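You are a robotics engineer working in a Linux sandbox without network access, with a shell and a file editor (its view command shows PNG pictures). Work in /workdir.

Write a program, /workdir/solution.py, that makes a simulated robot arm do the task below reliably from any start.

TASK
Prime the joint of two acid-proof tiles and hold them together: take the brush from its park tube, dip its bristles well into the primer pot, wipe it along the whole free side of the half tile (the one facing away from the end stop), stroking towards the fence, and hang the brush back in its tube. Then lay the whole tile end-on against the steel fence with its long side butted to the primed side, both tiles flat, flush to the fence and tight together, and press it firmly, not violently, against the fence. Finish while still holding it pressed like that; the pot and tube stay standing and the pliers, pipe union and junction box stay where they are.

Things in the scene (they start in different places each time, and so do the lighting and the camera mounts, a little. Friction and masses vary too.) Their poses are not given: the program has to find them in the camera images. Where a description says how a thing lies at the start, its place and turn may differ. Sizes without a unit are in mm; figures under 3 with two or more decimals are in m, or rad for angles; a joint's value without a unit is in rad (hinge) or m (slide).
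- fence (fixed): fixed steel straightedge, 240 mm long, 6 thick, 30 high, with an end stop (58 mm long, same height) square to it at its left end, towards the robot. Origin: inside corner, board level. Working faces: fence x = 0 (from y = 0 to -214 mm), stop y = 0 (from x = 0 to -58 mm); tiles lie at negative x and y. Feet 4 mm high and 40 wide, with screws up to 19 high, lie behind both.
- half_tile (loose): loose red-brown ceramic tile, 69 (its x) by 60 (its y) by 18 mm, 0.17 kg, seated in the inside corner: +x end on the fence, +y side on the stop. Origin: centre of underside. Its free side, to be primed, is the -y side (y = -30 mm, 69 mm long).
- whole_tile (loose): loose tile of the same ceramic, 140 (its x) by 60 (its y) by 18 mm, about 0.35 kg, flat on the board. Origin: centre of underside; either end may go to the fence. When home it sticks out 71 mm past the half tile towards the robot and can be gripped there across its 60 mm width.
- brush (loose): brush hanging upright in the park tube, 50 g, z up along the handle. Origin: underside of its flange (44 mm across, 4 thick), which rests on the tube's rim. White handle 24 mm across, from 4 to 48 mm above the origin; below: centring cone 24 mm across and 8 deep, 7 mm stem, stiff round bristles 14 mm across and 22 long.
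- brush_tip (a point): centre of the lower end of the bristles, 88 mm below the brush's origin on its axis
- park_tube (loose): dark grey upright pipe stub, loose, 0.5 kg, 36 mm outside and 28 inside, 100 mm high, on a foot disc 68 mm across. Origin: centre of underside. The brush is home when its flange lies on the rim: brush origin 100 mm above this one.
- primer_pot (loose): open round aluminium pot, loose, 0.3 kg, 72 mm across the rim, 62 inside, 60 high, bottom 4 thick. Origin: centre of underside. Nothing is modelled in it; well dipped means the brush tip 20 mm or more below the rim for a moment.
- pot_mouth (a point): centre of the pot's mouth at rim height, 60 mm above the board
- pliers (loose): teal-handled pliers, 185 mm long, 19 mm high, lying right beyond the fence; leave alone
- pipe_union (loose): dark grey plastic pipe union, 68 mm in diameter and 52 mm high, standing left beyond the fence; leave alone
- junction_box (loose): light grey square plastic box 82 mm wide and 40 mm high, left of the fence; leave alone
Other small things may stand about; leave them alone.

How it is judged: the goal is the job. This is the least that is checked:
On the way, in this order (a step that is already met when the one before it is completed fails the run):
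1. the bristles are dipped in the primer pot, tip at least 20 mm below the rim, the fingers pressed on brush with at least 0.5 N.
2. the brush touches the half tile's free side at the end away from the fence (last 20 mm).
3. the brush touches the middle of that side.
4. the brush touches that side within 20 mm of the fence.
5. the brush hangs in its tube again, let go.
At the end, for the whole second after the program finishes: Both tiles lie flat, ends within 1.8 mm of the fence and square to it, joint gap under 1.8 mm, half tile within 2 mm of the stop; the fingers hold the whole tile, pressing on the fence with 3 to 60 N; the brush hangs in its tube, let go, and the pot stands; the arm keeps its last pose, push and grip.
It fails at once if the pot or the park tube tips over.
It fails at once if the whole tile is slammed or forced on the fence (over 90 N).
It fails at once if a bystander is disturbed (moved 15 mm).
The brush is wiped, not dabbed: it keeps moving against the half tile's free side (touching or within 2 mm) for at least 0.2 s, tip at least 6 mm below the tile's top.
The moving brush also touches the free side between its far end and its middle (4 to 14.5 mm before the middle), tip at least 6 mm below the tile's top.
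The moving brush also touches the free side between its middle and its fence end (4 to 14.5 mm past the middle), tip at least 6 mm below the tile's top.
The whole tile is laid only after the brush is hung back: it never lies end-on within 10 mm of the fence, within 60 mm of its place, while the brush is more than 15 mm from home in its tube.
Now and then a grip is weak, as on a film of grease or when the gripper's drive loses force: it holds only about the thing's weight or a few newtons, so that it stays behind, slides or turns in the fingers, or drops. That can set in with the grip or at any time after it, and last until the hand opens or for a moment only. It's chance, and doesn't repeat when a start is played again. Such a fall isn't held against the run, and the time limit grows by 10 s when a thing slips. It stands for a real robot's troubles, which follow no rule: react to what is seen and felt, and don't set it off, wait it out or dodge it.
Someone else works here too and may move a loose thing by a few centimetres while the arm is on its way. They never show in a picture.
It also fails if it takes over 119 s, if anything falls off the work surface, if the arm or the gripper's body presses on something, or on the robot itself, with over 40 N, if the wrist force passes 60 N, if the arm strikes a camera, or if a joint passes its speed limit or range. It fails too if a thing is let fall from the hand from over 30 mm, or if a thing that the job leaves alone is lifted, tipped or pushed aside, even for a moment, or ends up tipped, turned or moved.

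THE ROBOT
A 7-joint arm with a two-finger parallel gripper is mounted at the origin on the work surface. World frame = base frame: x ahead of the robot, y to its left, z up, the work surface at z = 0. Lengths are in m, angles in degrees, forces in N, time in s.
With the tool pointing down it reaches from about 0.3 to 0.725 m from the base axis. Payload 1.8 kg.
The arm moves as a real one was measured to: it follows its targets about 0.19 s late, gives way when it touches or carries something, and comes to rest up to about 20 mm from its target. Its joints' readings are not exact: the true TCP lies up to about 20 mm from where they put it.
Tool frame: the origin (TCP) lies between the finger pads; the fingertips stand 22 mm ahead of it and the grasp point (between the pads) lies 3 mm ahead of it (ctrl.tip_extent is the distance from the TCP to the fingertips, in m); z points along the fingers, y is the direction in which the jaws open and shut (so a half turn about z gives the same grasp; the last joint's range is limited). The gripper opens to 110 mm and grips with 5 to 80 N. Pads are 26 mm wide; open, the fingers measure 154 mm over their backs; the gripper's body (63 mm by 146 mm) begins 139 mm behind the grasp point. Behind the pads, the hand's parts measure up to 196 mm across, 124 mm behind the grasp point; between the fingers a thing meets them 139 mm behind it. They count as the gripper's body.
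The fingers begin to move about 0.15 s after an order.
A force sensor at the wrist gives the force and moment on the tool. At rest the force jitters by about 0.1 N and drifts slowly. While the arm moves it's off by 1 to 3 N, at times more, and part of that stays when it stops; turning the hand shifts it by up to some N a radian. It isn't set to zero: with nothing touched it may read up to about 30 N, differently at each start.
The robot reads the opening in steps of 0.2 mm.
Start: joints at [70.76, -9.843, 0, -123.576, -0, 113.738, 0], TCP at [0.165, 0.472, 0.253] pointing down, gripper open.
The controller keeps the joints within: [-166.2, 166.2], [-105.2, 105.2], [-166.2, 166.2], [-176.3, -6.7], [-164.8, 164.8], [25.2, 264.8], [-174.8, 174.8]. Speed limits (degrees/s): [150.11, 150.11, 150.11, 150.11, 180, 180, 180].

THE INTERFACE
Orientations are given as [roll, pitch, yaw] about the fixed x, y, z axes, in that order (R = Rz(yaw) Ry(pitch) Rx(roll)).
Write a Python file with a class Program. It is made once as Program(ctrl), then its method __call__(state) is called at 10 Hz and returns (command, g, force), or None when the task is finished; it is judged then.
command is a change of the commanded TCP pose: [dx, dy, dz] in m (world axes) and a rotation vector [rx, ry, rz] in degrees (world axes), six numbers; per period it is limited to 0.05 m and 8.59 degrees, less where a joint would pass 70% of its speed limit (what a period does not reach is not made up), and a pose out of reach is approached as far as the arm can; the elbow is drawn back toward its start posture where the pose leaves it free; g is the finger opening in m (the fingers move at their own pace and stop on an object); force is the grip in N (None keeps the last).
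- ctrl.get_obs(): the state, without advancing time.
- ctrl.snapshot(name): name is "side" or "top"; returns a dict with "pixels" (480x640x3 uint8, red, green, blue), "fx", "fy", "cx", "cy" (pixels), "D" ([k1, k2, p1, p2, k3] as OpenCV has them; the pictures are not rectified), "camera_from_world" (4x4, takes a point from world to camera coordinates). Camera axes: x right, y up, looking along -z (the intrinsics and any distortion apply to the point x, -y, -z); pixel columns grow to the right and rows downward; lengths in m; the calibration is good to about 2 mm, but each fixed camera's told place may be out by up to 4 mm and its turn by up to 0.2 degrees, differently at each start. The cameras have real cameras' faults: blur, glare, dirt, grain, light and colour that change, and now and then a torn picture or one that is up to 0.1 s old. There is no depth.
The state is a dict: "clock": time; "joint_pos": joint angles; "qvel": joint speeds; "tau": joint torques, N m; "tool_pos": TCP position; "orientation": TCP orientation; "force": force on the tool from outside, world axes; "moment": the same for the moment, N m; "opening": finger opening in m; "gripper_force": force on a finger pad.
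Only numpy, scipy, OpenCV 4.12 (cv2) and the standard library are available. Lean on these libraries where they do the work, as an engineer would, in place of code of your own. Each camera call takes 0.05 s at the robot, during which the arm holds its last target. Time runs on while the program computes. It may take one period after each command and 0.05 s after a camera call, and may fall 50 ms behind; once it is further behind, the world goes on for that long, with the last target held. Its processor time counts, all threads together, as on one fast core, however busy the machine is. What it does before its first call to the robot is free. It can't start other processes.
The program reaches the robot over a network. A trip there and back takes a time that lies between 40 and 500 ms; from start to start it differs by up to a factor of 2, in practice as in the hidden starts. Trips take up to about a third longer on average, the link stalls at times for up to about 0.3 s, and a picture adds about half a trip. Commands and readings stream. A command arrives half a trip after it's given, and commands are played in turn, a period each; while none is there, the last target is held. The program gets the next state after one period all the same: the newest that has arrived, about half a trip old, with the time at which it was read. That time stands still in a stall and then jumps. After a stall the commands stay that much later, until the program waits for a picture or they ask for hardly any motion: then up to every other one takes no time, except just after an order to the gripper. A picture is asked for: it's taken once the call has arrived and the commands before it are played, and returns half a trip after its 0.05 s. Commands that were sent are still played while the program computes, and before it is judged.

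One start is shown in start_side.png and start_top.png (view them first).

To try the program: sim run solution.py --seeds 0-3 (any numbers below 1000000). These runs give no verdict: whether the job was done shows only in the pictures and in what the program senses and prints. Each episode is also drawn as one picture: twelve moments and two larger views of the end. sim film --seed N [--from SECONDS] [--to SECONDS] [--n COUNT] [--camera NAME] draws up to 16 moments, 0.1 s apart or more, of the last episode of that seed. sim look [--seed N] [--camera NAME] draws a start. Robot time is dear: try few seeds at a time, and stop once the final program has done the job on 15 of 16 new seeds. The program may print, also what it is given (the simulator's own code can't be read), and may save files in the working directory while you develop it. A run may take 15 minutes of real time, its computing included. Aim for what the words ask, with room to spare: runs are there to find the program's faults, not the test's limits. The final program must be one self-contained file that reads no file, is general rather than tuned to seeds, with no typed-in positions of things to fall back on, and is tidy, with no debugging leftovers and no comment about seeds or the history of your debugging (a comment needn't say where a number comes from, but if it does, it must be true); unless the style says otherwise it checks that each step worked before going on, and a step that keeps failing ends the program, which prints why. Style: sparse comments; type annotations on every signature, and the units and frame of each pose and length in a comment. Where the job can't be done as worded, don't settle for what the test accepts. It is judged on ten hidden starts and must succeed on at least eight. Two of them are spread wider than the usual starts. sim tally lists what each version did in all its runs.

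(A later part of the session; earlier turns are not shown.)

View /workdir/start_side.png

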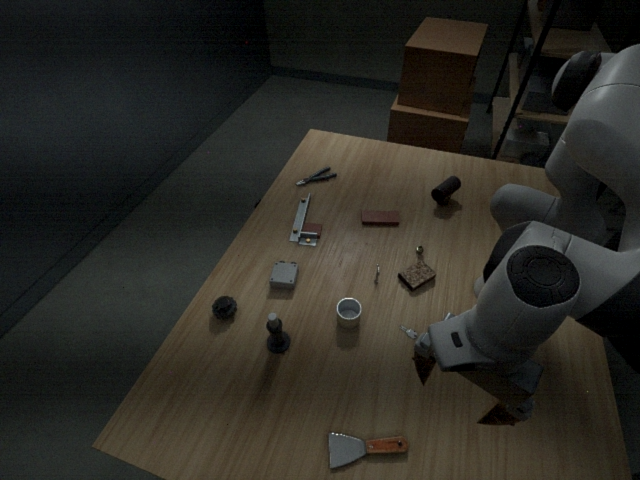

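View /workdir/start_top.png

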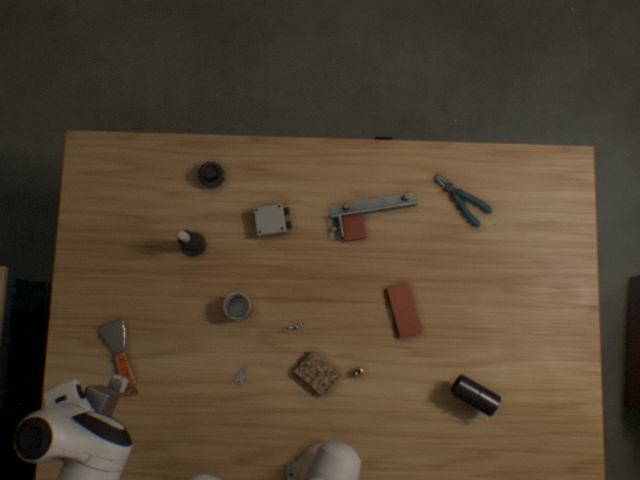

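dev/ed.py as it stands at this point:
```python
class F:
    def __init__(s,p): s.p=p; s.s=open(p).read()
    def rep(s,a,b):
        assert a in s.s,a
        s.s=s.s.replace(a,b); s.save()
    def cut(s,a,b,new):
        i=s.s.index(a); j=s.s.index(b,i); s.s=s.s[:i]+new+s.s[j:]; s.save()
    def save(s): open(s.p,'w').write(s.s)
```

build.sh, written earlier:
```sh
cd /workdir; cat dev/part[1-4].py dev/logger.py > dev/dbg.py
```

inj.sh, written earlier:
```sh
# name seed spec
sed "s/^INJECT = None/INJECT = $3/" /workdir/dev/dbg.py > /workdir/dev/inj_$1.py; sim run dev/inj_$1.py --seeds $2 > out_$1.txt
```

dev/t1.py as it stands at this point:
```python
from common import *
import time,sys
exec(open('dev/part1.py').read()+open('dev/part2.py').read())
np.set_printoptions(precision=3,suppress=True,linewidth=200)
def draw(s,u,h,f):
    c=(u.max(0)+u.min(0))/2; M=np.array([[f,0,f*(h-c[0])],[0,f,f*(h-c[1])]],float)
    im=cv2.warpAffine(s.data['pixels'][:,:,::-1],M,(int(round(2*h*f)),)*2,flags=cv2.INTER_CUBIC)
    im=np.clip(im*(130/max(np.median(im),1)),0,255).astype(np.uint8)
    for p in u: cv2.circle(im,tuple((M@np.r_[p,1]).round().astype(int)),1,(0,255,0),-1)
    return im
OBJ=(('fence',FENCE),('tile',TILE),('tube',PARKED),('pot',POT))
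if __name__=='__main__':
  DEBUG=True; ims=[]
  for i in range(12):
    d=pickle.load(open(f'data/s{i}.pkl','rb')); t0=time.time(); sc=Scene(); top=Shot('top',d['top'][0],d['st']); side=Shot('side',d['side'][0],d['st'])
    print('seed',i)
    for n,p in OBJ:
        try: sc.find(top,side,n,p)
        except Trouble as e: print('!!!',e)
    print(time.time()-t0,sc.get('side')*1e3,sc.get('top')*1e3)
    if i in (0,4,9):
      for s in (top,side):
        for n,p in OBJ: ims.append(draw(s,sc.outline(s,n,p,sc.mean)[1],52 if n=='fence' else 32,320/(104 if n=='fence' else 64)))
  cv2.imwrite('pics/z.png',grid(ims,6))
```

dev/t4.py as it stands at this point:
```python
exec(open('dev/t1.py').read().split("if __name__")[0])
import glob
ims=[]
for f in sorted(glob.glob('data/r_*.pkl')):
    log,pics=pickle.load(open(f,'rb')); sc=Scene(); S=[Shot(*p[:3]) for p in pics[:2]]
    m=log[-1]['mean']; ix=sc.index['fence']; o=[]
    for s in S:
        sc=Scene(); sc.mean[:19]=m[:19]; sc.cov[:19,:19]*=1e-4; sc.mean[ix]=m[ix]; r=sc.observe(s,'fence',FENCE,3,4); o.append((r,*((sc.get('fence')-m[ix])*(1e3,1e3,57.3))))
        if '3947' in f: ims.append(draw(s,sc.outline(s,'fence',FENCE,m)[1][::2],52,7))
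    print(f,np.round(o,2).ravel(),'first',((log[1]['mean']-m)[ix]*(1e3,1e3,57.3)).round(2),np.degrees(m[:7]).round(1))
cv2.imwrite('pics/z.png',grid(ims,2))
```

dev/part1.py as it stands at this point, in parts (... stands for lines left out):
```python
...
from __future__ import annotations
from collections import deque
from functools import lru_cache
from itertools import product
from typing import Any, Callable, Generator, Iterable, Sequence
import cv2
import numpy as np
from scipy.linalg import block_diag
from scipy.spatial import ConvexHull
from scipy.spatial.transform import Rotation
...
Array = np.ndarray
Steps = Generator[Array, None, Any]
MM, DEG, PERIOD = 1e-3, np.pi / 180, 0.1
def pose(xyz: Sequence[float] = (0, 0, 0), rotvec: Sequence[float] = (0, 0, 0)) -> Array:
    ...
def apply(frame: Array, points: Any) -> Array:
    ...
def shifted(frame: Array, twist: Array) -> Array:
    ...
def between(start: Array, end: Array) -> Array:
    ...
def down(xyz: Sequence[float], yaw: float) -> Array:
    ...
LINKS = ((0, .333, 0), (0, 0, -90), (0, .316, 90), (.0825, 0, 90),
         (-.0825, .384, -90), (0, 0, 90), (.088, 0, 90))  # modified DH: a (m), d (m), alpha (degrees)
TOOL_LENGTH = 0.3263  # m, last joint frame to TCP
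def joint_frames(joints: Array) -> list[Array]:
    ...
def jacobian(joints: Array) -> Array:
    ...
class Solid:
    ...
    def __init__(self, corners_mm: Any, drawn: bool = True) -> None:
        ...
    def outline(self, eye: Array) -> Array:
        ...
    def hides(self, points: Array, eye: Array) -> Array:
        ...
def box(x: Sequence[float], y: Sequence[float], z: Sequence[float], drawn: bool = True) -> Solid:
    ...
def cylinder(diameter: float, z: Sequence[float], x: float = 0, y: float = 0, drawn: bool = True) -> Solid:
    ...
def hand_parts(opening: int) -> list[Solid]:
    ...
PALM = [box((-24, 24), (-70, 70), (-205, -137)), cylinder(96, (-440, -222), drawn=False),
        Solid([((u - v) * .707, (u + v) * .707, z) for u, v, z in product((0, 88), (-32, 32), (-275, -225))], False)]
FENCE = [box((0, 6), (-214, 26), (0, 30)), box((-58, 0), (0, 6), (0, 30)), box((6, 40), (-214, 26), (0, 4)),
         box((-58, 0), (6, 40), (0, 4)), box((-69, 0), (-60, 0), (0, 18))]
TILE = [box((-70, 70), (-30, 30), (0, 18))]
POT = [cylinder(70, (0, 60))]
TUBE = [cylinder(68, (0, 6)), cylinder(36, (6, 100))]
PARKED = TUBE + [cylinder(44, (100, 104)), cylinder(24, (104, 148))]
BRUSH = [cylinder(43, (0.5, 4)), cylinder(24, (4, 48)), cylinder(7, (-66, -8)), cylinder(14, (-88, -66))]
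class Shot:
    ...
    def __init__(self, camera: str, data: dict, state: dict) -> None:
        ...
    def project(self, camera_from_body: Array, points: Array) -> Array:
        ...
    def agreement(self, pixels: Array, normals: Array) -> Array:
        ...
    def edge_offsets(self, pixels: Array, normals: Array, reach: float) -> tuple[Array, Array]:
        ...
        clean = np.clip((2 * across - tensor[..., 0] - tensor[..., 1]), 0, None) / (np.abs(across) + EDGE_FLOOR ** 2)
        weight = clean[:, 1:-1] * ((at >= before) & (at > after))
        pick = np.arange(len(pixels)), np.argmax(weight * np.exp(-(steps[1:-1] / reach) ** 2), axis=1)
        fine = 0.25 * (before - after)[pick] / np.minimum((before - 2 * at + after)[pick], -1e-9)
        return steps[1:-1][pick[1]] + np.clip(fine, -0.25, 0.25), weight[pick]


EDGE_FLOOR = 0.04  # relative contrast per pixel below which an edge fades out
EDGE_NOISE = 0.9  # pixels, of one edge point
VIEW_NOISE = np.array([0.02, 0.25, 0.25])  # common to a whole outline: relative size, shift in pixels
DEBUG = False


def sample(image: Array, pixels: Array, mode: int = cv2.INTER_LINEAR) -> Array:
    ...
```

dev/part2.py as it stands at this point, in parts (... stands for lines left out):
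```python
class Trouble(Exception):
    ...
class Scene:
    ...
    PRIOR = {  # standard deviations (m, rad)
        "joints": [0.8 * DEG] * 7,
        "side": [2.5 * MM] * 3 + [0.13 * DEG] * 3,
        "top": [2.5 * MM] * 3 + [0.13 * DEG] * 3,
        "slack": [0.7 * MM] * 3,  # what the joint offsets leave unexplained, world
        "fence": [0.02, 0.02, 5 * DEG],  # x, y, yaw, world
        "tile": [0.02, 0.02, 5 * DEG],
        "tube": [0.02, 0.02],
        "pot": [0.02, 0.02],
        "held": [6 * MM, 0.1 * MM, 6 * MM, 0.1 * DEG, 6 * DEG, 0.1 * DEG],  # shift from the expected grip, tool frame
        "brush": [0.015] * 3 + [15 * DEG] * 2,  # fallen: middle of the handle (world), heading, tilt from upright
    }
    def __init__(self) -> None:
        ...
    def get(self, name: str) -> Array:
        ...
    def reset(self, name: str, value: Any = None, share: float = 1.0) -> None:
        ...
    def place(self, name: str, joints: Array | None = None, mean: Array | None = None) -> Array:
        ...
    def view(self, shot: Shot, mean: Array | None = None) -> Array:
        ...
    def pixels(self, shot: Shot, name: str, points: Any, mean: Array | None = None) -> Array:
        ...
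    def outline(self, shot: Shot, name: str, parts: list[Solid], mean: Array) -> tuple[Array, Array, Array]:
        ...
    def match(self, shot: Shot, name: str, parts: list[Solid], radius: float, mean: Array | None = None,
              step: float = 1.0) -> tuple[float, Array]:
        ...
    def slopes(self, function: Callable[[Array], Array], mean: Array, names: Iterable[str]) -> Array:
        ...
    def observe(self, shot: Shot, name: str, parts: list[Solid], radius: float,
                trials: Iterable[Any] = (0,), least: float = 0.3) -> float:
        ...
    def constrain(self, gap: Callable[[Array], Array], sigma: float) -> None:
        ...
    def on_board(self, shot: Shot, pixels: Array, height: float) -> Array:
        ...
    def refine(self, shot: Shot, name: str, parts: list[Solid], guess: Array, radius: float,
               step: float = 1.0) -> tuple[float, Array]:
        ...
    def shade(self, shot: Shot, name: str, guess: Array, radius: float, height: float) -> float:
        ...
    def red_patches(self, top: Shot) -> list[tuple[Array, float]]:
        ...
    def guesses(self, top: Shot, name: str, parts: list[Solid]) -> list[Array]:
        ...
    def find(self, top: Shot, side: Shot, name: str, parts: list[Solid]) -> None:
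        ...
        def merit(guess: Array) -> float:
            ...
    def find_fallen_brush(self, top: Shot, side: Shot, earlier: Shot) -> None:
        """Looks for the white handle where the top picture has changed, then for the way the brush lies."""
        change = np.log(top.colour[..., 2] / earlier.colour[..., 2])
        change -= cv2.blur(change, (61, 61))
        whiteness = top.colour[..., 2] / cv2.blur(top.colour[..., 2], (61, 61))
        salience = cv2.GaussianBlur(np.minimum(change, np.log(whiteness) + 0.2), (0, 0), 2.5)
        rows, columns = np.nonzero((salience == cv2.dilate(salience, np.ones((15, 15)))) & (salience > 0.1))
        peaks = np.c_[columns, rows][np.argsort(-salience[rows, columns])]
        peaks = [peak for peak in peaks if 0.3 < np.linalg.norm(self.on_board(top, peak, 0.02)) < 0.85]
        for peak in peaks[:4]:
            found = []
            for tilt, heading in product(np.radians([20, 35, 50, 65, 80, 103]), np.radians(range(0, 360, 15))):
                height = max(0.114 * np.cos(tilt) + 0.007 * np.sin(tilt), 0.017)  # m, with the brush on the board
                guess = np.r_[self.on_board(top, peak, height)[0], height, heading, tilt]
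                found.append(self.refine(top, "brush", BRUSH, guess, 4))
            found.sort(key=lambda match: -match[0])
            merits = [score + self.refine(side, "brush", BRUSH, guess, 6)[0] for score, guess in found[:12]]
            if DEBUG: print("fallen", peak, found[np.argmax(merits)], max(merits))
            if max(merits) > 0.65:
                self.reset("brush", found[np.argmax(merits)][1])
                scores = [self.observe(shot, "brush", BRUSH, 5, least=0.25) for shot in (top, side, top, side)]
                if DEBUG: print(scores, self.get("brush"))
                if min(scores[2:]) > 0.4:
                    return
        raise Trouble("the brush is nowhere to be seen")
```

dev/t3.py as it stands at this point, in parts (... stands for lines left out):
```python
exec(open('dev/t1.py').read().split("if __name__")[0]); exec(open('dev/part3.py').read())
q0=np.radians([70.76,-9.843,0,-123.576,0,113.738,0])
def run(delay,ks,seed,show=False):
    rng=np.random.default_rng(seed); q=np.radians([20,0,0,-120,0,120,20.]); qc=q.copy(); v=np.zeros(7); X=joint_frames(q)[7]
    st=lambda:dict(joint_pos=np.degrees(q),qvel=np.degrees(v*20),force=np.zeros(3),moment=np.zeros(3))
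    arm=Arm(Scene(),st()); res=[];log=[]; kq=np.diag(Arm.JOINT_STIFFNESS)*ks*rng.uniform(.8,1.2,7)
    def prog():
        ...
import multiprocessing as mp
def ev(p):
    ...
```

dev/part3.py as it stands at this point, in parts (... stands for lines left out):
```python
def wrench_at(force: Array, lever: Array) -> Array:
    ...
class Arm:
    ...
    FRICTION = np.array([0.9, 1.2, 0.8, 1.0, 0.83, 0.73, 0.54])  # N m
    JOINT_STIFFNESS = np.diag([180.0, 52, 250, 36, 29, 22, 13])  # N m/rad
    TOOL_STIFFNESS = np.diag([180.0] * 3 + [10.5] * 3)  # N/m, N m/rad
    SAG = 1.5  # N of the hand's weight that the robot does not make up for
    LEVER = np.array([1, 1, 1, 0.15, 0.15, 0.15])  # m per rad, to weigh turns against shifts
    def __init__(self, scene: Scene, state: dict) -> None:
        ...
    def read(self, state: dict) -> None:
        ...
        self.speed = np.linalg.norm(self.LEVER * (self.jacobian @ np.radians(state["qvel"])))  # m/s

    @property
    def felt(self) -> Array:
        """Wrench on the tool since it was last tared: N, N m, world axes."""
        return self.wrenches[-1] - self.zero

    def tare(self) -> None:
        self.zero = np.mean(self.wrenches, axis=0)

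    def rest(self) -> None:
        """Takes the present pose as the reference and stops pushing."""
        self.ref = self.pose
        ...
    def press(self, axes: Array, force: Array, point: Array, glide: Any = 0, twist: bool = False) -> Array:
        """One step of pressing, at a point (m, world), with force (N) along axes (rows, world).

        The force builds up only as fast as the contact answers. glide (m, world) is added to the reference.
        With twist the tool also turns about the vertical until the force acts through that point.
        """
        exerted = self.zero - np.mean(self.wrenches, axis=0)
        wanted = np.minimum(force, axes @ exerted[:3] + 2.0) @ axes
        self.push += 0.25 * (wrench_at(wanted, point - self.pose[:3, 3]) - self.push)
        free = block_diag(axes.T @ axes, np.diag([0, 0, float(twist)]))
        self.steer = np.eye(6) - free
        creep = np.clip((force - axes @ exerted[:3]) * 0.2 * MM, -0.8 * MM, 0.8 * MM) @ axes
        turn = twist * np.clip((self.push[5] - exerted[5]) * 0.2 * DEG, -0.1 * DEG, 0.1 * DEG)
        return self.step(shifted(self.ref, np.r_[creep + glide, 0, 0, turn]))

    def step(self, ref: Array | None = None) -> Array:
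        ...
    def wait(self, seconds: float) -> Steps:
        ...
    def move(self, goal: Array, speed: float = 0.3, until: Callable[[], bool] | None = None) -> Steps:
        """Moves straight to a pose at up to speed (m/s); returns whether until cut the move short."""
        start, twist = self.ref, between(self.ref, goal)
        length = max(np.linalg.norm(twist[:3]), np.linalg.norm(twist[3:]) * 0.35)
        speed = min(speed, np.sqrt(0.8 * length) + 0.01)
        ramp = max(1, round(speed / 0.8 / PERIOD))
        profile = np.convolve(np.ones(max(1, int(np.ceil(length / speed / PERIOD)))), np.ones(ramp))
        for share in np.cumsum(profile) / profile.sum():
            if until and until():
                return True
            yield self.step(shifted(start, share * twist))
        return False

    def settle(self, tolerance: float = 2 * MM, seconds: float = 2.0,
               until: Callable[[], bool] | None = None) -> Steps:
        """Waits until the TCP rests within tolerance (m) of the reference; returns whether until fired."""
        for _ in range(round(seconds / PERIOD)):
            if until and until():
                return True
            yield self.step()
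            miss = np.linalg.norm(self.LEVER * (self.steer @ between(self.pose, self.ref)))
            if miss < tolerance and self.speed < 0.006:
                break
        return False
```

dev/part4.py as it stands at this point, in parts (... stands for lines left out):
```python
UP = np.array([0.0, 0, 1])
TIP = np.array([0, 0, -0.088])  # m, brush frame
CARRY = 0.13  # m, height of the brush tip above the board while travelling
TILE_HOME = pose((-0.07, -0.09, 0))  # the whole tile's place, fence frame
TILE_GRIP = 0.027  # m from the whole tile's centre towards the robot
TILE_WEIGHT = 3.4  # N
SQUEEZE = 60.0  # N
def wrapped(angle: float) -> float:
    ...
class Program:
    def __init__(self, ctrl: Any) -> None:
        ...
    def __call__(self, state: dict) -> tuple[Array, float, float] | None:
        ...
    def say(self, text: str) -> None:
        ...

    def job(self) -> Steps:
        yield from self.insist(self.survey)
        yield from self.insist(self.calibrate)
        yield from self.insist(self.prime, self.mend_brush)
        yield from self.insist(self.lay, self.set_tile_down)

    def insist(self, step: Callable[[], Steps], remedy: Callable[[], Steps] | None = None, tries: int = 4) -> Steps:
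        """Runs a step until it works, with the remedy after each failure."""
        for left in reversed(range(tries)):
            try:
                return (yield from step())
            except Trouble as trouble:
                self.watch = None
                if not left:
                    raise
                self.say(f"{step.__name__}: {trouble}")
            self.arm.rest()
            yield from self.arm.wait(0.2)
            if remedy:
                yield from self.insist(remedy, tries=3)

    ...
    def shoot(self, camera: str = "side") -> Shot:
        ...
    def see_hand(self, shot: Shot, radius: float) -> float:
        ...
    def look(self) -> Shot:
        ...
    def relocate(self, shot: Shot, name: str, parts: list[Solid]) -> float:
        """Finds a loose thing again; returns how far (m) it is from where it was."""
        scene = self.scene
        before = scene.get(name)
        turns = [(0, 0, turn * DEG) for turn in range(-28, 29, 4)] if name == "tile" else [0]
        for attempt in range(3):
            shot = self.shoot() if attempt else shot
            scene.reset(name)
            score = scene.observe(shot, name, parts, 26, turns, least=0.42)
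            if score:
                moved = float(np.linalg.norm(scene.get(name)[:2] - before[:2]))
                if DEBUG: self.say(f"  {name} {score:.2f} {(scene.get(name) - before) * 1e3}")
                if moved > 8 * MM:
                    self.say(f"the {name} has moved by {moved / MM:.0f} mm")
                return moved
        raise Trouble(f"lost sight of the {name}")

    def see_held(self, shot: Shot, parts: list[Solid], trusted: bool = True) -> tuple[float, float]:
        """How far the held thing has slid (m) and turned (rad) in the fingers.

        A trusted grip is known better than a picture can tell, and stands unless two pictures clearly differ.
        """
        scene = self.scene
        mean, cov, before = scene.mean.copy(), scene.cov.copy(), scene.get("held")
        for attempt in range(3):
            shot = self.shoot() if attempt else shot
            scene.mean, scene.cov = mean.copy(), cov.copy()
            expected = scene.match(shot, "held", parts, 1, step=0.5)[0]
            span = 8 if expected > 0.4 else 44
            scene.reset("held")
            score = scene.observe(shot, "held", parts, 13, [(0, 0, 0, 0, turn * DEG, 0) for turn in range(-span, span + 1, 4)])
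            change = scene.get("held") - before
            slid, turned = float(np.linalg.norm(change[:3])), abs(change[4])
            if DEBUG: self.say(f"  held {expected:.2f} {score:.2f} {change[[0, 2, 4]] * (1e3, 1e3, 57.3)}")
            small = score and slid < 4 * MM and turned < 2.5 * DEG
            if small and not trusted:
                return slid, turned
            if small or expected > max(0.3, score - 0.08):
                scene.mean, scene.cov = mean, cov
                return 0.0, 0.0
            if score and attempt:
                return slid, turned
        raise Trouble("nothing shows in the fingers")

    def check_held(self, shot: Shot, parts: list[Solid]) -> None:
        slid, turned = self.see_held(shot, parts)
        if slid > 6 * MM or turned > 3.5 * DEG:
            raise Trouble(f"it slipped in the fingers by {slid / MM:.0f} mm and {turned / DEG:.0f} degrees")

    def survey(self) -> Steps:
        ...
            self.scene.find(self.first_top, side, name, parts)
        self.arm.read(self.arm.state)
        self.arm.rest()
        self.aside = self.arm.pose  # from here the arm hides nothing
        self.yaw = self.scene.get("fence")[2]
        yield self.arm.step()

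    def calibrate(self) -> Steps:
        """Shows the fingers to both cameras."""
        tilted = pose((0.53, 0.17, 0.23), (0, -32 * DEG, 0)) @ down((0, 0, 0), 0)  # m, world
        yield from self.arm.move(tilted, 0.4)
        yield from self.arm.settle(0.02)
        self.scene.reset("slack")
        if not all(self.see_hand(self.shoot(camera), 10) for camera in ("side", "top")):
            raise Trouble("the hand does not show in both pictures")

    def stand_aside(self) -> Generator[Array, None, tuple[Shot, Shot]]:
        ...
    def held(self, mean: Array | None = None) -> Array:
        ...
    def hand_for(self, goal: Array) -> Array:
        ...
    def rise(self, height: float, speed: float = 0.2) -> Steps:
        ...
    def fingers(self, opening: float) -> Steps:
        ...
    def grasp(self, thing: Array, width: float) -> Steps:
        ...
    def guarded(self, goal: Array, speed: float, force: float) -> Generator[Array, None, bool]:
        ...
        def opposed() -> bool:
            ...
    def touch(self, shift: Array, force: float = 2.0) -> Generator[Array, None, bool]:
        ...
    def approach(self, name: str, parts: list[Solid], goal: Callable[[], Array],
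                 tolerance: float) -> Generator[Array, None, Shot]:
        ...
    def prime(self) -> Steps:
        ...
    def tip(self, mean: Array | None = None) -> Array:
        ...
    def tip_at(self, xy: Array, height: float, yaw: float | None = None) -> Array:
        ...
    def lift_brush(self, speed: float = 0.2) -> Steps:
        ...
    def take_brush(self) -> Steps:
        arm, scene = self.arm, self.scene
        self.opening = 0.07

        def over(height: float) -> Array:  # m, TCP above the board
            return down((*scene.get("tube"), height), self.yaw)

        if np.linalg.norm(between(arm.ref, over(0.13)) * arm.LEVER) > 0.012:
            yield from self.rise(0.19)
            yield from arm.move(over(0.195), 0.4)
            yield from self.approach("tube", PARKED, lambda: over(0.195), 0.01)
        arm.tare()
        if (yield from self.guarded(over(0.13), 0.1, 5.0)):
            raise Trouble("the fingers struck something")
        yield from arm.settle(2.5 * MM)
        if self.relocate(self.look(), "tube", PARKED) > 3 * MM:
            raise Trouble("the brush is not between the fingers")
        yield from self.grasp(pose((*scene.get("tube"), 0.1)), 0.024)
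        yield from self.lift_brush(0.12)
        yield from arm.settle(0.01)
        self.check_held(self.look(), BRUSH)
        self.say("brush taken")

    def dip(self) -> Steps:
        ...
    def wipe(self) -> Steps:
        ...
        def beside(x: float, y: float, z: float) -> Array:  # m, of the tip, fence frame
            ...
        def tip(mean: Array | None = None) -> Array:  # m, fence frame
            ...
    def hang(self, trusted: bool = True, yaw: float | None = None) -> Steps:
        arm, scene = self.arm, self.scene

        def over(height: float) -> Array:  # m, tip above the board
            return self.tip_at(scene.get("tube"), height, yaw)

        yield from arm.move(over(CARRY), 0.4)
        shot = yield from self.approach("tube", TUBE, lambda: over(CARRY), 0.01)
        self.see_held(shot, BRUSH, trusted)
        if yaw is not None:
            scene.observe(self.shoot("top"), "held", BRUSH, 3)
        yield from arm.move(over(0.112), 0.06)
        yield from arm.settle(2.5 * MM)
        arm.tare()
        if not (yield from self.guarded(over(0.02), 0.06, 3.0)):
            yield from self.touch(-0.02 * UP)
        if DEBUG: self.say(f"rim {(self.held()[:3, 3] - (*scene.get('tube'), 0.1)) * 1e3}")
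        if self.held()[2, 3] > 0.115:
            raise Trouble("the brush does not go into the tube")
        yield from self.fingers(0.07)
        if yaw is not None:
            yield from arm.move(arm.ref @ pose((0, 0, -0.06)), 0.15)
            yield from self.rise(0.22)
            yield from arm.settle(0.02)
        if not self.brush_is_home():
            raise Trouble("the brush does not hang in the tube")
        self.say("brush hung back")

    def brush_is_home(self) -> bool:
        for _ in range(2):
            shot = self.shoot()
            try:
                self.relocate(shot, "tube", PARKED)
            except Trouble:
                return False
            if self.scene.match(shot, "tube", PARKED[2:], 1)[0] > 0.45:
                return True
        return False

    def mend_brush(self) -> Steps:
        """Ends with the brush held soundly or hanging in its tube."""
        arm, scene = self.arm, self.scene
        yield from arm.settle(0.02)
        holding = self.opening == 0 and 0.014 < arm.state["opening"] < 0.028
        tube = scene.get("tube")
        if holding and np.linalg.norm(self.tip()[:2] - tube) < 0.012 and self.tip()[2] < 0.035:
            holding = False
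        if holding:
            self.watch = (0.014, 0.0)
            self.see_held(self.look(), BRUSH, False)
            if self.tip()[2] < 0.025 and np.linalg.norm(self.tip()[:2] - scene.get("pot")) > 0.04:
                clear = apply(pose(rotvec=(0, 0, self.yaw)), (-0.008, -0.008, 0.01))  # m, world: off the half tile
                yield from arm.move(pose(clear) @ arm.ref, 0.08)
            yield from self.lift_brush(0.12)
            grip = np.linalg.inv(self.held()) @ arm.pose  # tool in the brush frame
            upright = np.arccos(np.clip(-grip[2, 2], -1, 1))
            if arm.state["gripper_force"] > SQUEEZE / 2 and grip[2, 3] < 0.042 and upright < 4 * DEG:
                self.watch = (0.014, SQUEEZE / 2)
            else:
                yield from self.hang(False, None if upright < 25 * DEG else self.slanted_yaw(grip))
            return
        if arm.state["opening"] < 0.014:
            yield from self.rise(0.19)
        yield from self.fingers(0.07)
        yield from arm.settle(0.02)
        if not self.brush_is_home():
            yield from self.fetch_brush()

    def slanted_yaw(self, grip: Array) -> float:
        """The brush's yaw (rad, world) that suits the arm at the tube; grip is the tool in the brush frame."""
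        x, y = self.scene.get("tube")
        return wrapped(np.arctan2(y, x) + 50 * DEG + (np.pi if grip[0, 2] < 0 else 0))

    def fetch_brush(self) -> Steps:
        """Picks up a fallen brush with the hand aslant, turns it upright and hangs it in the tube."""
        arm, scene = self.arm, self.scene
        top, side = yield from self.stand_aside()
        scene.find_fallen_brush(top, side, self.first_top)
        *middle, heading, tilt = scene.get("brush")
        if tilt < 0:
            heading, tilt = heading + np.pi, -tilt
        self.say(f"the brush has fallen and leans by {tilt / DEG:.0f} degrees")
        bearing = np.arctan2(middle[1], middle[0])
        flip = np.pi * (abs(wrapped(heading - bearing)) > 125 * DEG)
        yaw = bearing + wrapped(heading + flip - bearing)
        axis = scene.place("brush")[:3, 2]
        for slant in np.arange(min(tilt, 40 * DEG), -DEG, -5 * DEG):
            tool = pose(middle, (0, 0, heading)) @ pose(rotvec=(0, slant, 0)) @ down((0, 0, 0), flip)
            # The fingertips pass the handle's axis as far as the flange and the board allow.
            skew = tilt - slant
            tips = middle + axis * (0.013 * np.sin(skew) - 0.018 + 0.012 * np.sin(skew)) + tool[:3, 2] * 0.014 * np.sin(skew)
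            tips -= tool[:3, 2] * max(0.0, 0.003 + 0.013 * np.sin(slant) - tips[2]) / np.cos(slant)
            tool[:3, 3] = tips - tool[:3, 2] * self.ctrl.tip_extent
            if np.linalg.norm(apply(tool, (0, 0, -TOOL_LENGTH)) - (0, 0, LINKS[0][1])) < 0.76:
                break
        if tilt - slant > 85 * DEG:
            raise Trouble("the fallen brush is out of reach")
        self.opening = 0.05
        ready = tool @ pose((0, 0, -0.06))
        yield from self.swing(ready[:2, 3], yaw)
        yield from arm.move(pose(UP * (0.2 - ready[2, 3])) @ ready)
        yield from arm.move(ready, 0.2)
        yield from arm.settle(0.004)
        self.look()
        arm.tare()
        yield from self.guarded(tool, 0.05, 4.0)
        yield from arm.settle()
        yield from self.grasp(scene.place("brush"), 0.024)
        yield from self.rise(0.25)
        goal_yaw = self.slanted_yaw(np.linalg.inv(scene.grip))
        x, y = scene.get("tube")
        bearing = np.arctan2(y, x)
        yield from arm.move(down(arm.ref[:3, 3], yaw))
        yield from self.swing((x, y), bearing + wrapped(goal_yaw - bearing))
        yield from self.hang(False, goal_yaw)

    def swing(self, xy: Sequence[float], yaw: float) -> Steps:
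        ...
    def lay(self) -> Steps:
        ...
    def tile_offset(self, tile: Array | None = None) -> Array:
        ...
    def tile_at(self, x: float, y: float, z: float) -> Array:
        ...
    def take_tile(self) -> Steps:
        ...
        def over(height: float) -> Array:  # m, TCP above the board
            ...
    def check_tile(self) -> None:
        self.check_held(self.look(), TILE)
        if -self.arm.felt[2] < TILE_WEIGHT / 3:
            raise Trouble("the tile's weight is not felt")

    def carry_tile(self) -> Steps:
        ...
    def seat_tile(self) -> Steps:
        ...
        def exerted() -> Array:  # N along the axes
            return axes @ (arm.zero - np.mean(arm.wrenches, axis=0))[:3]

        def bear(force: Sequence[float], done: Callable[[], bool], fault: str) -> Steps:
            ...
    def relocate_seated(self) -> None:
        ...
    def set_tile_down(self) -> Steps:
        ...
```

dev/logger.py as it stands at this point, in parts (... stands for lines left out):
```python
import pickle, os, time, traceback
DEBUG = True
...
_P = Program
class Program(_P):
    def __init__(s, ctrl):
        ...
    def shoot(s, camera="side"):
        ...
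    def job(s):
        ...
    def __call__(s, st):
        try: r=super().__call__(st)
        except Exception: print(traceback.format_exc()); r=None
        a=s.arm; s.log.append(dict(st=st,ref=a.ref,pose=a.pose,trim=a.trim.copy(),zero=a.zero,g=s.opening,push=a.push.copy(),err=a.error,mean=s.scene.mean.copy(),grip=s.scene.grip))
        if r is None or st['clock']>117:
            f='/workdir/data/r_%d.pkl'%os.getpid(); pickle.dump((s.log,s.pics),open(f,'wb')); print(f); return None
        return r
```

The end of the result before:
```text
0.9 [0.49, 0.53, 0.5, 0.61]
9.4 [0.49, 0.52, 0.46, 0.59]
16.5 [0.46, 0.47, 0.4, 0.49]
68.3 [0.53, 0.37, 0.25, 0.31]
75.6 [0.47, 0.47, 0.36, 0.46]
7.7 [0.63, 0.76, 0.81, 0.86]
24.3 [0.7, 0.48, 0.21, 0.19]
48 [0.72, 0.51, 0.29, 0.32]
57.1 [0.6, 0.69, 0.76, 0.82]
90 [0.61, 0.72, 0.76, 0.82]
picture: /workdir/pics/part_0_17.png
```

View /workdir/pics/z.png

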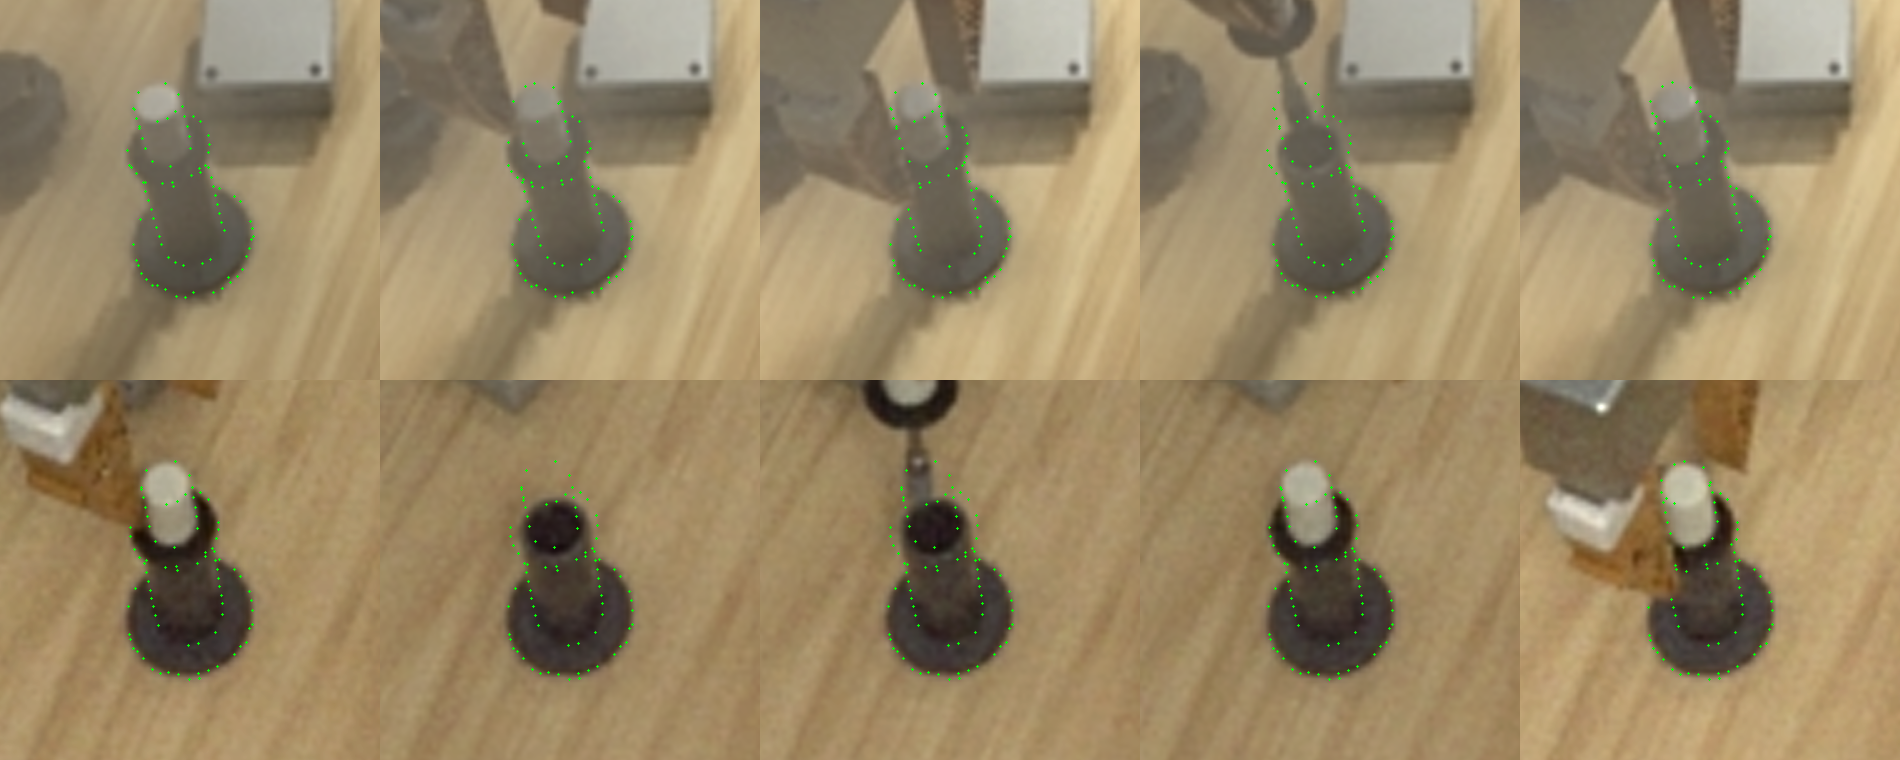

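```bash
cd /workdir; cat > dev/t6.py <<'E'
exec(open('dev/t1.py').read().split("if __name__")[0])
import glob, multiprocessing as mp
def setfloor(s,mode):
    xx,yy,xy=cv2.split(s.tensor)
    if mode<1: fl=mode
    else:
        g=np.sqrt(xx+yy); fl=np.clip(mode*cv2.medianBlur(np.clip(g*2000,0,255).astype(np.uint8),31).astype(np.float32)/2000,.012,.04)
    s.direction=cv2.merge([xx-yy,2*xy])/(xx+yy+fl**2)[...,None]
def one(f):
    log,pics=pickle.load(open(f,'rb')); out=[]
    for k,p in enumerate(pics[:-1]):
        if p[0]!='side' or k not in (1,4,5) : continue
        s=Shot(*p[:3]); sc=Scene(); sc.mean=pics[k+1][3]
        for n,P in OBJ:
            if n=='pot' and k!=1: continue
            _,u,nn=sc.outline(s,n,P,sc.mean); g=np.array(list(product(range(-26,27),repeat=2))); far=abs(g).max(1)>4; near=abs(g).max(1)<=1; r=[]
            for m in (.04,.025,1.,1.4):
                setfloor(s,m); v=s.agreement(u[::2]+g[:,None],nn[::2]); r+= [v[near].max(),v[far].max()]
            out.append((n,r))
    return out
R=sum(mp.Pool(4).map(one,glob.glob('data/r_*.pkl')),[])
for n,_ in OBJ:
    r=np.array([x for m,x in R if m==n]); print(n,'true min',r[:,::2].min(0),'p10',np.percentile(r[:,::2],10,axis=0),'false max',r[:,1::2].max(0),'gap min',(r[:,::2]-r[:,1::2]).min(0))
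E
python3 dev/t6.py
```

View /workdir/pics/part_0_17.png

```text
fence true min [-0.034 -0.042 -0.037 -0.034] p10 [0.067 0.077 0.078 0.069] false max [0.695 0.715 0.695 0.695] gap min [-0.319 -0.336 -0.296 -0.304]
tile true min [-0.144 -0.189 -0.168 -0.147] p10 [0.03  0.024 0.034 0.031] false max [0.572 0.608 0.6   0.578] gap min [-0.478 -0.546 -0.505 -0.482]
tube true min [0.474 0.526 0.512 0.481] p10 [0.629 0.652 0.633 0.629] false max [0.396 0.428 0.396 0.396] gap min [0.225 0.229 0.227 0.225]
pot true min [0.521 0.602 0.536 0.521] p10 [0.658 0.721 0.681 0.665] false max [0.509 0.574 0.551 0.521] gap min [0.139 0.154 0.131 0.136]
```

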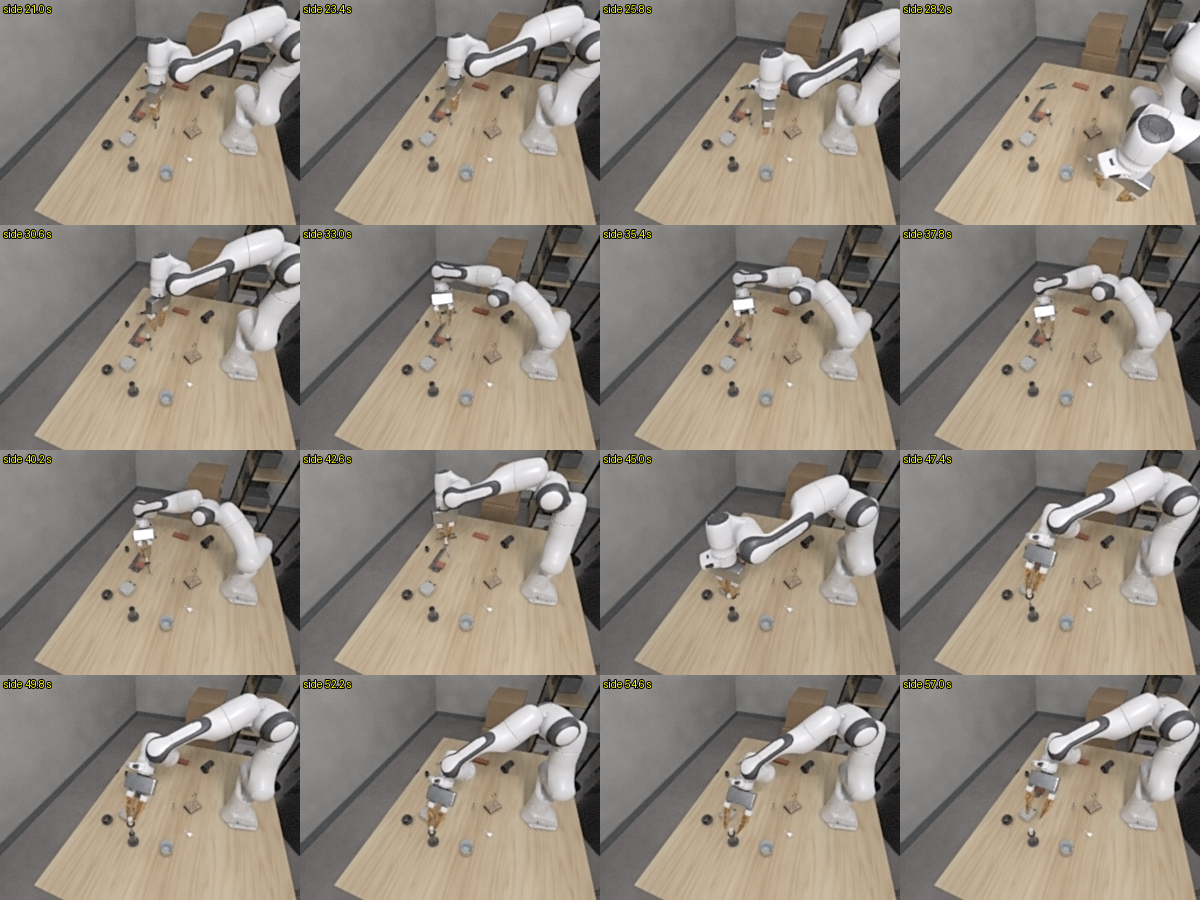

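```bash
cd /workdir; python3 - <<'E'
import sys; sys.path.insert(0,'dev'); from ed import F
f=F('dev/part1.py'); f.rep("EDGE_FLOOR = 0.04","EDGE_FLOOR = 0.034")
f=F('dev/part2.py')
f.rep('''            screens.update(fence=FENCE, pot=POT, tube=TUBE)
''','''            screens.update(fence=FENCE, pot=POT, tube=TUBE)
        elif name == "pot":
            screens.update(tube=TUBE)
''')
f.rep('''        peaks = [peak for peak in peaks if 0.3 < np.linalg.norm(self.on_board(top, peak, 0.02)) < 0.85]
        for peak in peaks[:4]:''','''        spots = self.on_board(top, peaks, 0.02) if len(peaks) else np.zeros((0, 2))  # m, world
        for peak in peaks[(spots[:, 0] > 0.27) & (np.linalg.norm(spots, axis=1) < 0.85)][:4]:''')
f.rep("min(scores[2:]) > 0.4","min(scores[2:]) > 0.3 and sum(scores[2:]) > 0.8")
f=F('dev/part3.py')
f.rep('''    def tare(self)''','''    @property
    def exerted(self) -> Array:
        """Smoothed wrench that the tool puts on other things: N, N m, world axes."""
        return self.zero - np.mean(self.wrenches, axis=0)

    def tare(self)''')
f.rep("        exerted = self.zero - np.mean(self.wrenches, axis=0)\n","        exerted = self.exerted\n")
f.cut("        for share in np.cumsum","        return False\n\n    def settle",'''        done = 0.0
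        for share in profile / profile.sum():
            strain = np.abs(np.linalg.pinv(self.jacobian, rcond=0.02) @ twist).max() * share / self.JOINT_STEP
            pieces = int(np.clip(np.ceil(strain), 1, 3))
            for _ in range(pieces):
                if until and until():
                    return True
                done += share / pieces
                yield self.step(shifted(start, done * twist))
''')
f.rep("    LEVER =","    JOINT_STEP = 9 * DEG  # most that a joint is asked to turn in a period\n    LEVER =")
f=F('dev/part4.py')
f.rep("axes @ (arm.zero - np.mean(arm.wrenches, axis=0))[:3]","axes @ arm.exerted[:3]")
f.rep("-self.arm.felt[2] < TILE_WEIGHT / 3","self.arm.exerted[2] < TILE_WEIGHT / 4")
f.rep("tries: int = 4","tries: int = 6")
f.rep("yield from self.insist(self.survey)","yield from self.insist(self.survey, self.back_away, 4)")
f.rep("self.insist(self.calibrate)","self.insist(self.calibrate, tries=4)")
f.rep('''    def calibrate(self)''','''    def back_away(self) -> Steps:
        yield from self.arm.move(pose(rotvec=(0, 0, 5 * DEG)) @ self.arm.ref)
        yield from self.arm.settle(0.02)

    def calibrate(self)''')
f.rep('''            score = scene.observe(shot, name, parts, 26, 28 if name == "tile" else 0, least=0.42)
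''','''            score = (scene.observe(shot, name, parts, 26, 28 if name == "tile" else 0, least=0.42)
                     or scene.observe(shot, name, parts, 1, least=0.3))
''')
f.cut("        for attempt in range(3):\n            shot = self.shoot() if attempt else shot\n            scene.mean, scene.cov = mean.copy()","    def check_held",'''        for attempt in range(2):
            shot = self.shoot() if attempt else shot
            expected = scene.match(shot, "held", parts, 1, step=0.5)[0]
            scene.reset("held")
            score = scene.observe(shot, "held", parts, 13, 8 if expected > 0.4 else 44, least=0.38)
            change = scene.get("held") - before
            slid, turned = float(np.linalg.norm(change[:3])), abs(change[4])
            if DEBUG: self.say(f"  held {expected:.2f} {score:.2f} {change[[0, 2, 4]] * (1e3, 1e3, 57.3)}")
            small, better = slid < 4 * MM and turned < 2.5 * DEG, score > expected + 0.08
            if score and (small and not trusted or better and not small and (attempt or not trusted)):
                return slid, turned
            scene.mean, scene.cov = mean.copy(), cov.copy()
            if score and (small or not better):
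                break
        return 0.0, 0.0

''')
f.rep('''        yield from arm.settle(2.5 * MM)
        arm.tare()
        if not (yield from self.guarded(over(0.018), 0.06, 3.0)):''','''        yield from arm.settle(2.5 * MM)
        yield from self.insert(yaw)

    def insert(self, yaw: float | None = None) -> Steps:
        """Lowers the brush, whose tip is over the tube's bore, and lets go."""
        arm, scene = self.arm, self.scene
        arm.tare()
        if not (yield from self.guarded(self.tip_at(scene.get("tube"), 0.018, yaw), 0.06, 3.0)):''')
f.cut("    def brush_is_home","    def slanted_yaw",'''    def brush_is_home(self) -> bool:
        for _ in range(2):
            shot = self.shoot()
            self.relocate(shot, "tube", PARKED)
            full, empty = (self.scene.match(shot, "tube", parts, 1)[0] for parts in (PARKED, TUBE))
            if DEBUG: self.say(f"  home {full:.2f} {empty:.2f}")
            if full > empty - 0.06:
                return True
        return False

    def mend_brush(self) -> Steps:
        """Ends with the brush held soundly or hanging in its tube."""
        arm, scene = self.arm, self.scene
        yield from arm.settle(0.02)
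        gripped, opening = self.opening == 0, arm.state["opening"]
        off_tube = np.linalg.norm(self.tip()[:2] - scene.get("tube")) if gripped else 0.0  # m
        if gripped and opening > 0.014 and (off_tube > 0.012 or self.tip()[2] > 0.03):
            yield from self.mend_grip()
            return
        if opening < 0.014:
            yield from self.rise(0.19)
        yield from self.fingers(0.07)
        if off_tube > 0.08 or not self.brush_is_home():
            yield from self.fetch_brush()

    def mend_grip(self) -> Steps:
        """Keeps the brush if it still sits well; otherwise hangs it up to take it afresh."""
        arm, scene = self.arm, self.scene
        self.watch = (0.014, 0.0)
        self.see_held(self.look(), BRUSH, False)
        grip = np.linalg.inv(self.held()) @ arm.pose  # tool in the brush frame
        tilt, tip = np.arccos(np.clip(-grip[2, 2], -1, 1)), self.tip()
        sound = arm.state["gripper_force"] > SOUND and grip[2, 3] < 0.042 and tilt < 4 * DEG
        if not sound and tip[2] < 0.11 and np.linalg.norm(tip[:2] - scene.get("tube")) < 6 * MM:
            yield from self.insert()
            return
        if tip[2] < 0.025 and np.linalg.norm(tip[:2] - scene.get("pot")) > 0.04:
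            clear = apply(pose(rotvec=(0, 0, self.yaw)), (-0.008, -0.008, 0.01))  # m, world: off the half tile
            yield from arm.move(pose(clear) @ arm.ref, 0.08)
        yield from self.lift_brush(0.12)
        if sound:
            self.watch = (0.014, SOUND)
        else:
            yield from self.hang(False, None if tilt < 25 * DEG else self.slanted_yaw(grip))

''')
f.rep('''        yield from arm.move(pose(UP * (0.2 - ready[2, 3])) @ ready)
        yield from arm.move(ready, 0.2)''','''        yield from arm.move(pose(UP * max(0.0, 0.18 - ready[2, 3])) @ ready, 0.4)
        yield from arm.move(ready)''')
f.rep("yield from arm.move(down(arm.ref[:3, 3], yaw))","yield from arm.move(down(arm.ref[:3, 3], yaw), 0.4)")
f.rep("yield from self.rise(0.25)\n        goal_yaw","yield from self.rise(0.25, 0.3)\n        goal_yaw")
f=F('dev/logger.py')
f.rep("        try: r=super().__call__(st)","""        if INJECT and INJECT[2]=='grease' and getattr(s,'inj',0) and st['gripper_force']>1 and st['clock']<getattr(s,'t_end',999): st=dict(st,gripper_force=60.)
        try: r=super().__call__(st)""")
f.rep("                    s.inj_done=r[1]>.01\n","                    s.inj_done=r[1]>.01\n                    if s.inj_done: s.t_end=st['clock']+1.5\n")
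f.rep("st['opening']+.004","st['opening']+.012")
f.rep("st['clock']>117","st['clock']>117.5")
E
sh dev/build.sh; sh dev/inj.sh a 20,21 "('tile taken',8.5,'grease')" & sh dev/inj.sh b 16,22 "('side [',1.0,'grease')"; wait; cat out_a.txt out_b.txt | grep -vE "drawn|^     \[|s    \[" | cut -c1-190
```

```text
seed 20: ran (110.27 s, 1.54 s of it while the program computed)
  peaks (forces smoothed over 0.04 s; joint_speed as a share of its limit): {'wrist_N': 21.76, 'joint_speed': 0.48}; upsets: ['primer_pot was moved 26 mm at 3.0 s']
  printed:
      8.7 s    tube 0.72 [ 0.91 -0.35]
     11.0 s    tube 0.66 [-0.04  0.11]
     12.0 s  prime: poor grip: 21 mm, 25 N
     13.8 s    tube 0.67 [ 0.36 -0.85]
     13.8 s    home 0.61 0.64
     14.5 s    tube 0.67 [0.01 0.03]
     17.9 s    held 0.61 0.61 [-0.14 -1.11  0.28]
     17.9 s  brush taken
     20.6 s    pot 0.60 [-21.85  10.65]
     20.6 s  the pot has moved by 24 mm
     22.9 s    pot 0.61 [0.47 0.6 ]
     22.9 s    held 0.56 0.58 [-2.14 -3.35  1.5 ]
     26.1 s  pot bottom -1.7
     26.6 s    pot 0.59 [0.87 0.44]
     26.6 s  brush dipped 57 mm below the rim
     31.7 s    held 0.56 0.59 [-1.65 -2.04  2.14]
     36.1 s  side [-63.29 -64.76   5.24]
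     40.3 s  stroke 36 [[-63.04 -63.2  -61.92 -52.61 -45.09 -37.73 -30.15 -22.25 -14.2 ]
     43.0 s    held 0.52 0.56 [-1.8  -1.76  1.97]
     43.0 s  prime: the stroke did not cover the side
     43.8 s    held 0.54 0.55 [-1.97 -1.13  1.39]
     47.4 s    held 0.63 0.62 [-0.17 -0.27  0.75]
     50.7 s  side [-62.99 -67.08   5.69]
     54.8 s  stroke 35 [[-62.98 -62.98 -58.77 -51.05 -42.88 -35.85 -28.22 -20.23 -12.3 ]
     57.1 s    held 0.57 0.55 [-0.49 -1.1   0.59]
     57.1 s  side wiped from 63 to 9 mm off the fence, tip 5 to 7 mm above the board, 1.0 to 3.6 N
     60.6 s    tube 0.70 [-0.88  1.52]
     60.6 s    held 0.62 0.59 [ 1.03  1.12 -1.03]
     66.5 s  rim [0.51 0.47 1.09]
     68.0 s    tube 0.69 [ 1.86 -1.04]
     68.0 s    home 0.69 0.65
     68.0 s  brush hung back
     73.4 s    tile 0.75 [0.8  0.81 0.52]
     76.9 s    tile 0.66 [ 0.13 -0.2   0.56]
     78.1 s  tile taken
     80.4 s    held 0.68 0.67 [ 0.24 -0.42 -1.05]
     83.2 s    held 0.76 0.76 [-1.37  1.32 -1.92]
    INJECT grease 86.6417 [ 0.5  -0.17  0.03]
     94.5 s  lay: the fingers slid along the tile
     96.5 s    tile 0.57 [-11.49  -0.38 -25.34]
     96.5 s  the tile has moved by 11 mm
     98.7 s    tile 0.58 [-1.3  -0.32 -4.18]
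     99.8 s  tile taken
    108.6 s  done: pushing with 19 N at the fence and 8 N at the joint; by the arm's reckoning the tile is off by [1.5 0.8 0.2] mm, [-0.   0.3  1.3] degrees
    /workdir/data/r_1777.pkl
seed 21: ran (82.28 s, 1.44 s of it while the program computed)
  peaks (forces smoothed over 0.04 s; joint_speed as a share of its limit): {'wrist_N': 20.96, 'joint_speed': 0.47}
  printed:
      7.5 s    tube 0.68 [ 0.07 -0.74]
      9.6 s    tube 0.64 [0.7  0.62]
     12.8 s    held 0.42 0.43 [0.71 1.34 0.23]
     12.8 s  brush taken
     15.3 s    pot 0.69 [ 1.74 -0.75]
     15.3 s    held 0.48 0.46 [-1.06 -0.24 -0.3 ]
     18.0 s  pot bottom 0.3
     18.5 s    pot 0.67 [ 0.68 -0.85]
     18.5 s  brush dipped 56 mm below the rim
     22.6 s    held 0.61 0.57 [-0.88  1.8  -0.04]
     25.4 s  side [-65.88 -69.58   5.79]
     29.4 s  stroke 34 [[-65.58 -65.27 -55.09 -47.9  -40.35 -32.03 -24.26 -16.69  -9.13]
     31.6 s    held 0.46 0.45 [ 0.03 -0.28  0.88]
     31.6 s  side wiped from 66 to 7 mm off the fence, tip 5 to 6 mm above the board, 0.7 to 3.8 N
     34.8 s    tube 0.70 [-1.2   0.32]
     34.8 s    held 0.42 0.41 [-0.21 -1.29  0.23]
     40.0 s  rim [0.67 0.41 0.66]
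     41.3 s    tube 0.63 [ 1.45 -0.47]
     41.3 s    home 0.65 0.63
     41.3 s  brush hung back
     46.5 s    tile 0.83 [ 0.56 -0.31  4.05]
     49.2 s    tile 0.80 [ 0.26 -0.12  1.59]
     50.3 s  tile taken
     52.9 s    held 0.73 0.73 [ 0.91 -0.41 -1.23]
     57.1 s    held 0.70 0.70 [ 0.72  2.15 -0.36]
    INJECT grease 58.7917 [ 0.5  -0.08  0.03]
     67.7 s  lay: the fingers slid along the tile
     69.4 s    tile 0.46 [-10.59  -1.15 -44.68]
     69.4 s  the tile has moved by 11 mm
     71.3 s    tile 0.56 [-1.49  0.43 -8.82]
     72.4 s  tile taken
     80.7 s  done: pushing with 18 N at the fence and 9 N at the joint; by the arm's reckoning the tile is off by [1.1 1.3 0.3] mm, [-0.1  0.3  1.4] degrees
    /workdir/data/r_1781.pkl
2 run
seed 16: ran (118.19 s, 1.72 s of it while the program computed)
  peaks (forces smoothed over 0.04 s; joint_speed as a share of its limit): {'wrist_N': 20.39, 'joint_speed': 0.55}; upsets: ['primer_pot was moved 20 mm at 2.3 s']
  printed:
      8.6 s    tube 0.52 [0.   0.19]
     11.2 s    tube 0.50 [ 0.49 -0.05]
     14.8 s    held 0.53 0.56 [-1.05 -0.27  0.86]
     14.8 s  brush taken
     18.0 s    pot 0.67 [18.7  -6.62]
     18.0 s  the pot has moved by 20 mm
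     19.7 s    pot 0.67 [ 0.63 -0.15]
     19.7 s    held 0.51 0.53 [-0.54 -1.77 -0.17]
     22.7 s  pot bottom -1.1
     23.2 s    pot 0.62 [3.7  0.57]
     23.2 s  brush dipped 56 mm below the rim
     28.1 s    held 0.57 0.58 [-1.66 -1.1   0.64]
     32.1 s  side [-64.55 -66.41   6.27]
    INJECT grease 33.125 [ 0.63 -0.01  0.13]
     36.1 s  stroke 34 [[-64.32 -64.38 -56.75 -48.32 -41.28 -33.5  -25.58 -18.11 -10.46]
     38.8 s    held 0.37 0.56 [ -0.02  -0.99 -11.15]
     39.4 s    held 0.36 0.55 [ -0.18  -0.8  -11.32]
     39.4 s  prime: it slipped in the fingers by 1 mm and 11 degrees
     40.5 s    held 0.60 0.55 [ 0.18 -0.12 -0.2 ]
     45.0 s    tube 0.56 [-0.88  1.36]
     45.0 s    held 0.55 0.55 [-0.62  2.34 -0.47]
     50.9 s  rim [ 0.94  0.43 -1.07]
     52.5 s    tube 0.47 [ 1.16 -0.97]
     52.5 s    home 0.46 0.48
     52.5 s  brush hung back
     55.4 s    tube 0.52 [-0.11  0.08]
     59.4 s    tube 0.49 [ 0.52 -0.06]
     62.9 s    held 0.54 0.56 [ 0.22 -0.14  0.88]
     62.9 s  brush taken
     66.6 s    held 0.60 0.60 [ 0.29 -1.11  0.5 ]
     69.6 s  side [-64.75 -66.75   4.91]
     73.8 s  stroke 36 [[-64.53 -64.6  -59.75 -52.23 -45.07 -37.59 -29.66 -21.55 -13.64]
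     76.1 s    held 0.53 0.50 [-0.05 -1.79  0.94]
     76.1 s  side wiped from 65 to 8 mm off the fence, tip 5 to 7 mm above the board, 0.2 to 3.1 N
     79.6 s    tube 0.58 [-1.44  1.15]
     79.6 s    held 0.55 0.58 [-0.02 -0.54  0.86]
     85.7 s  rim [ 0.34  0.38 -0.21]
     87.5 s    tube 0.51 [ 1.29 -0.71]
     87.5 s    home 0.52 0.49
     87.5 s  brush hung back
     93.4 s    tile 0.80 [ -0.41   2.51 -13.56]
     96.5 s    tile 0.78 [ 0.2  -0.43 15.56]
     97.8 s  tile taken
    100.2 s    held 0.75 0.77 [ 0.32  0.08 -0.21]
    104.2 s    held 0.76 0.74 [-0.87  0.55 -0.34]
    116.5 s  done: pushing with 18 N at the fence and 9 N at the joint; by the arm's reckoning the tile is off by [2.3 0.6 0.9] mm, [-0.1  0.2  0.4] degrees
    /workdir/data/r_1776.pkl
seed 22: ran (8.42 s, 0.75 s of it while the program computed)
  peaks (forces smoothed over 0.04 s; joint_speed as a share of its limit): {'wrist_N': 1.43, 'joint_speed': 0.08}
  printed:
      0.6 s  survey: the tile is not in the top picture
      2.8 s  survey: the tile is not in the top picture
      4.7 s  survey: the tile is not in the top picture
      6.9 s  giving up: the tile is not in the top picture
    /workdir/data/r_1778.pkl
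2 run
```

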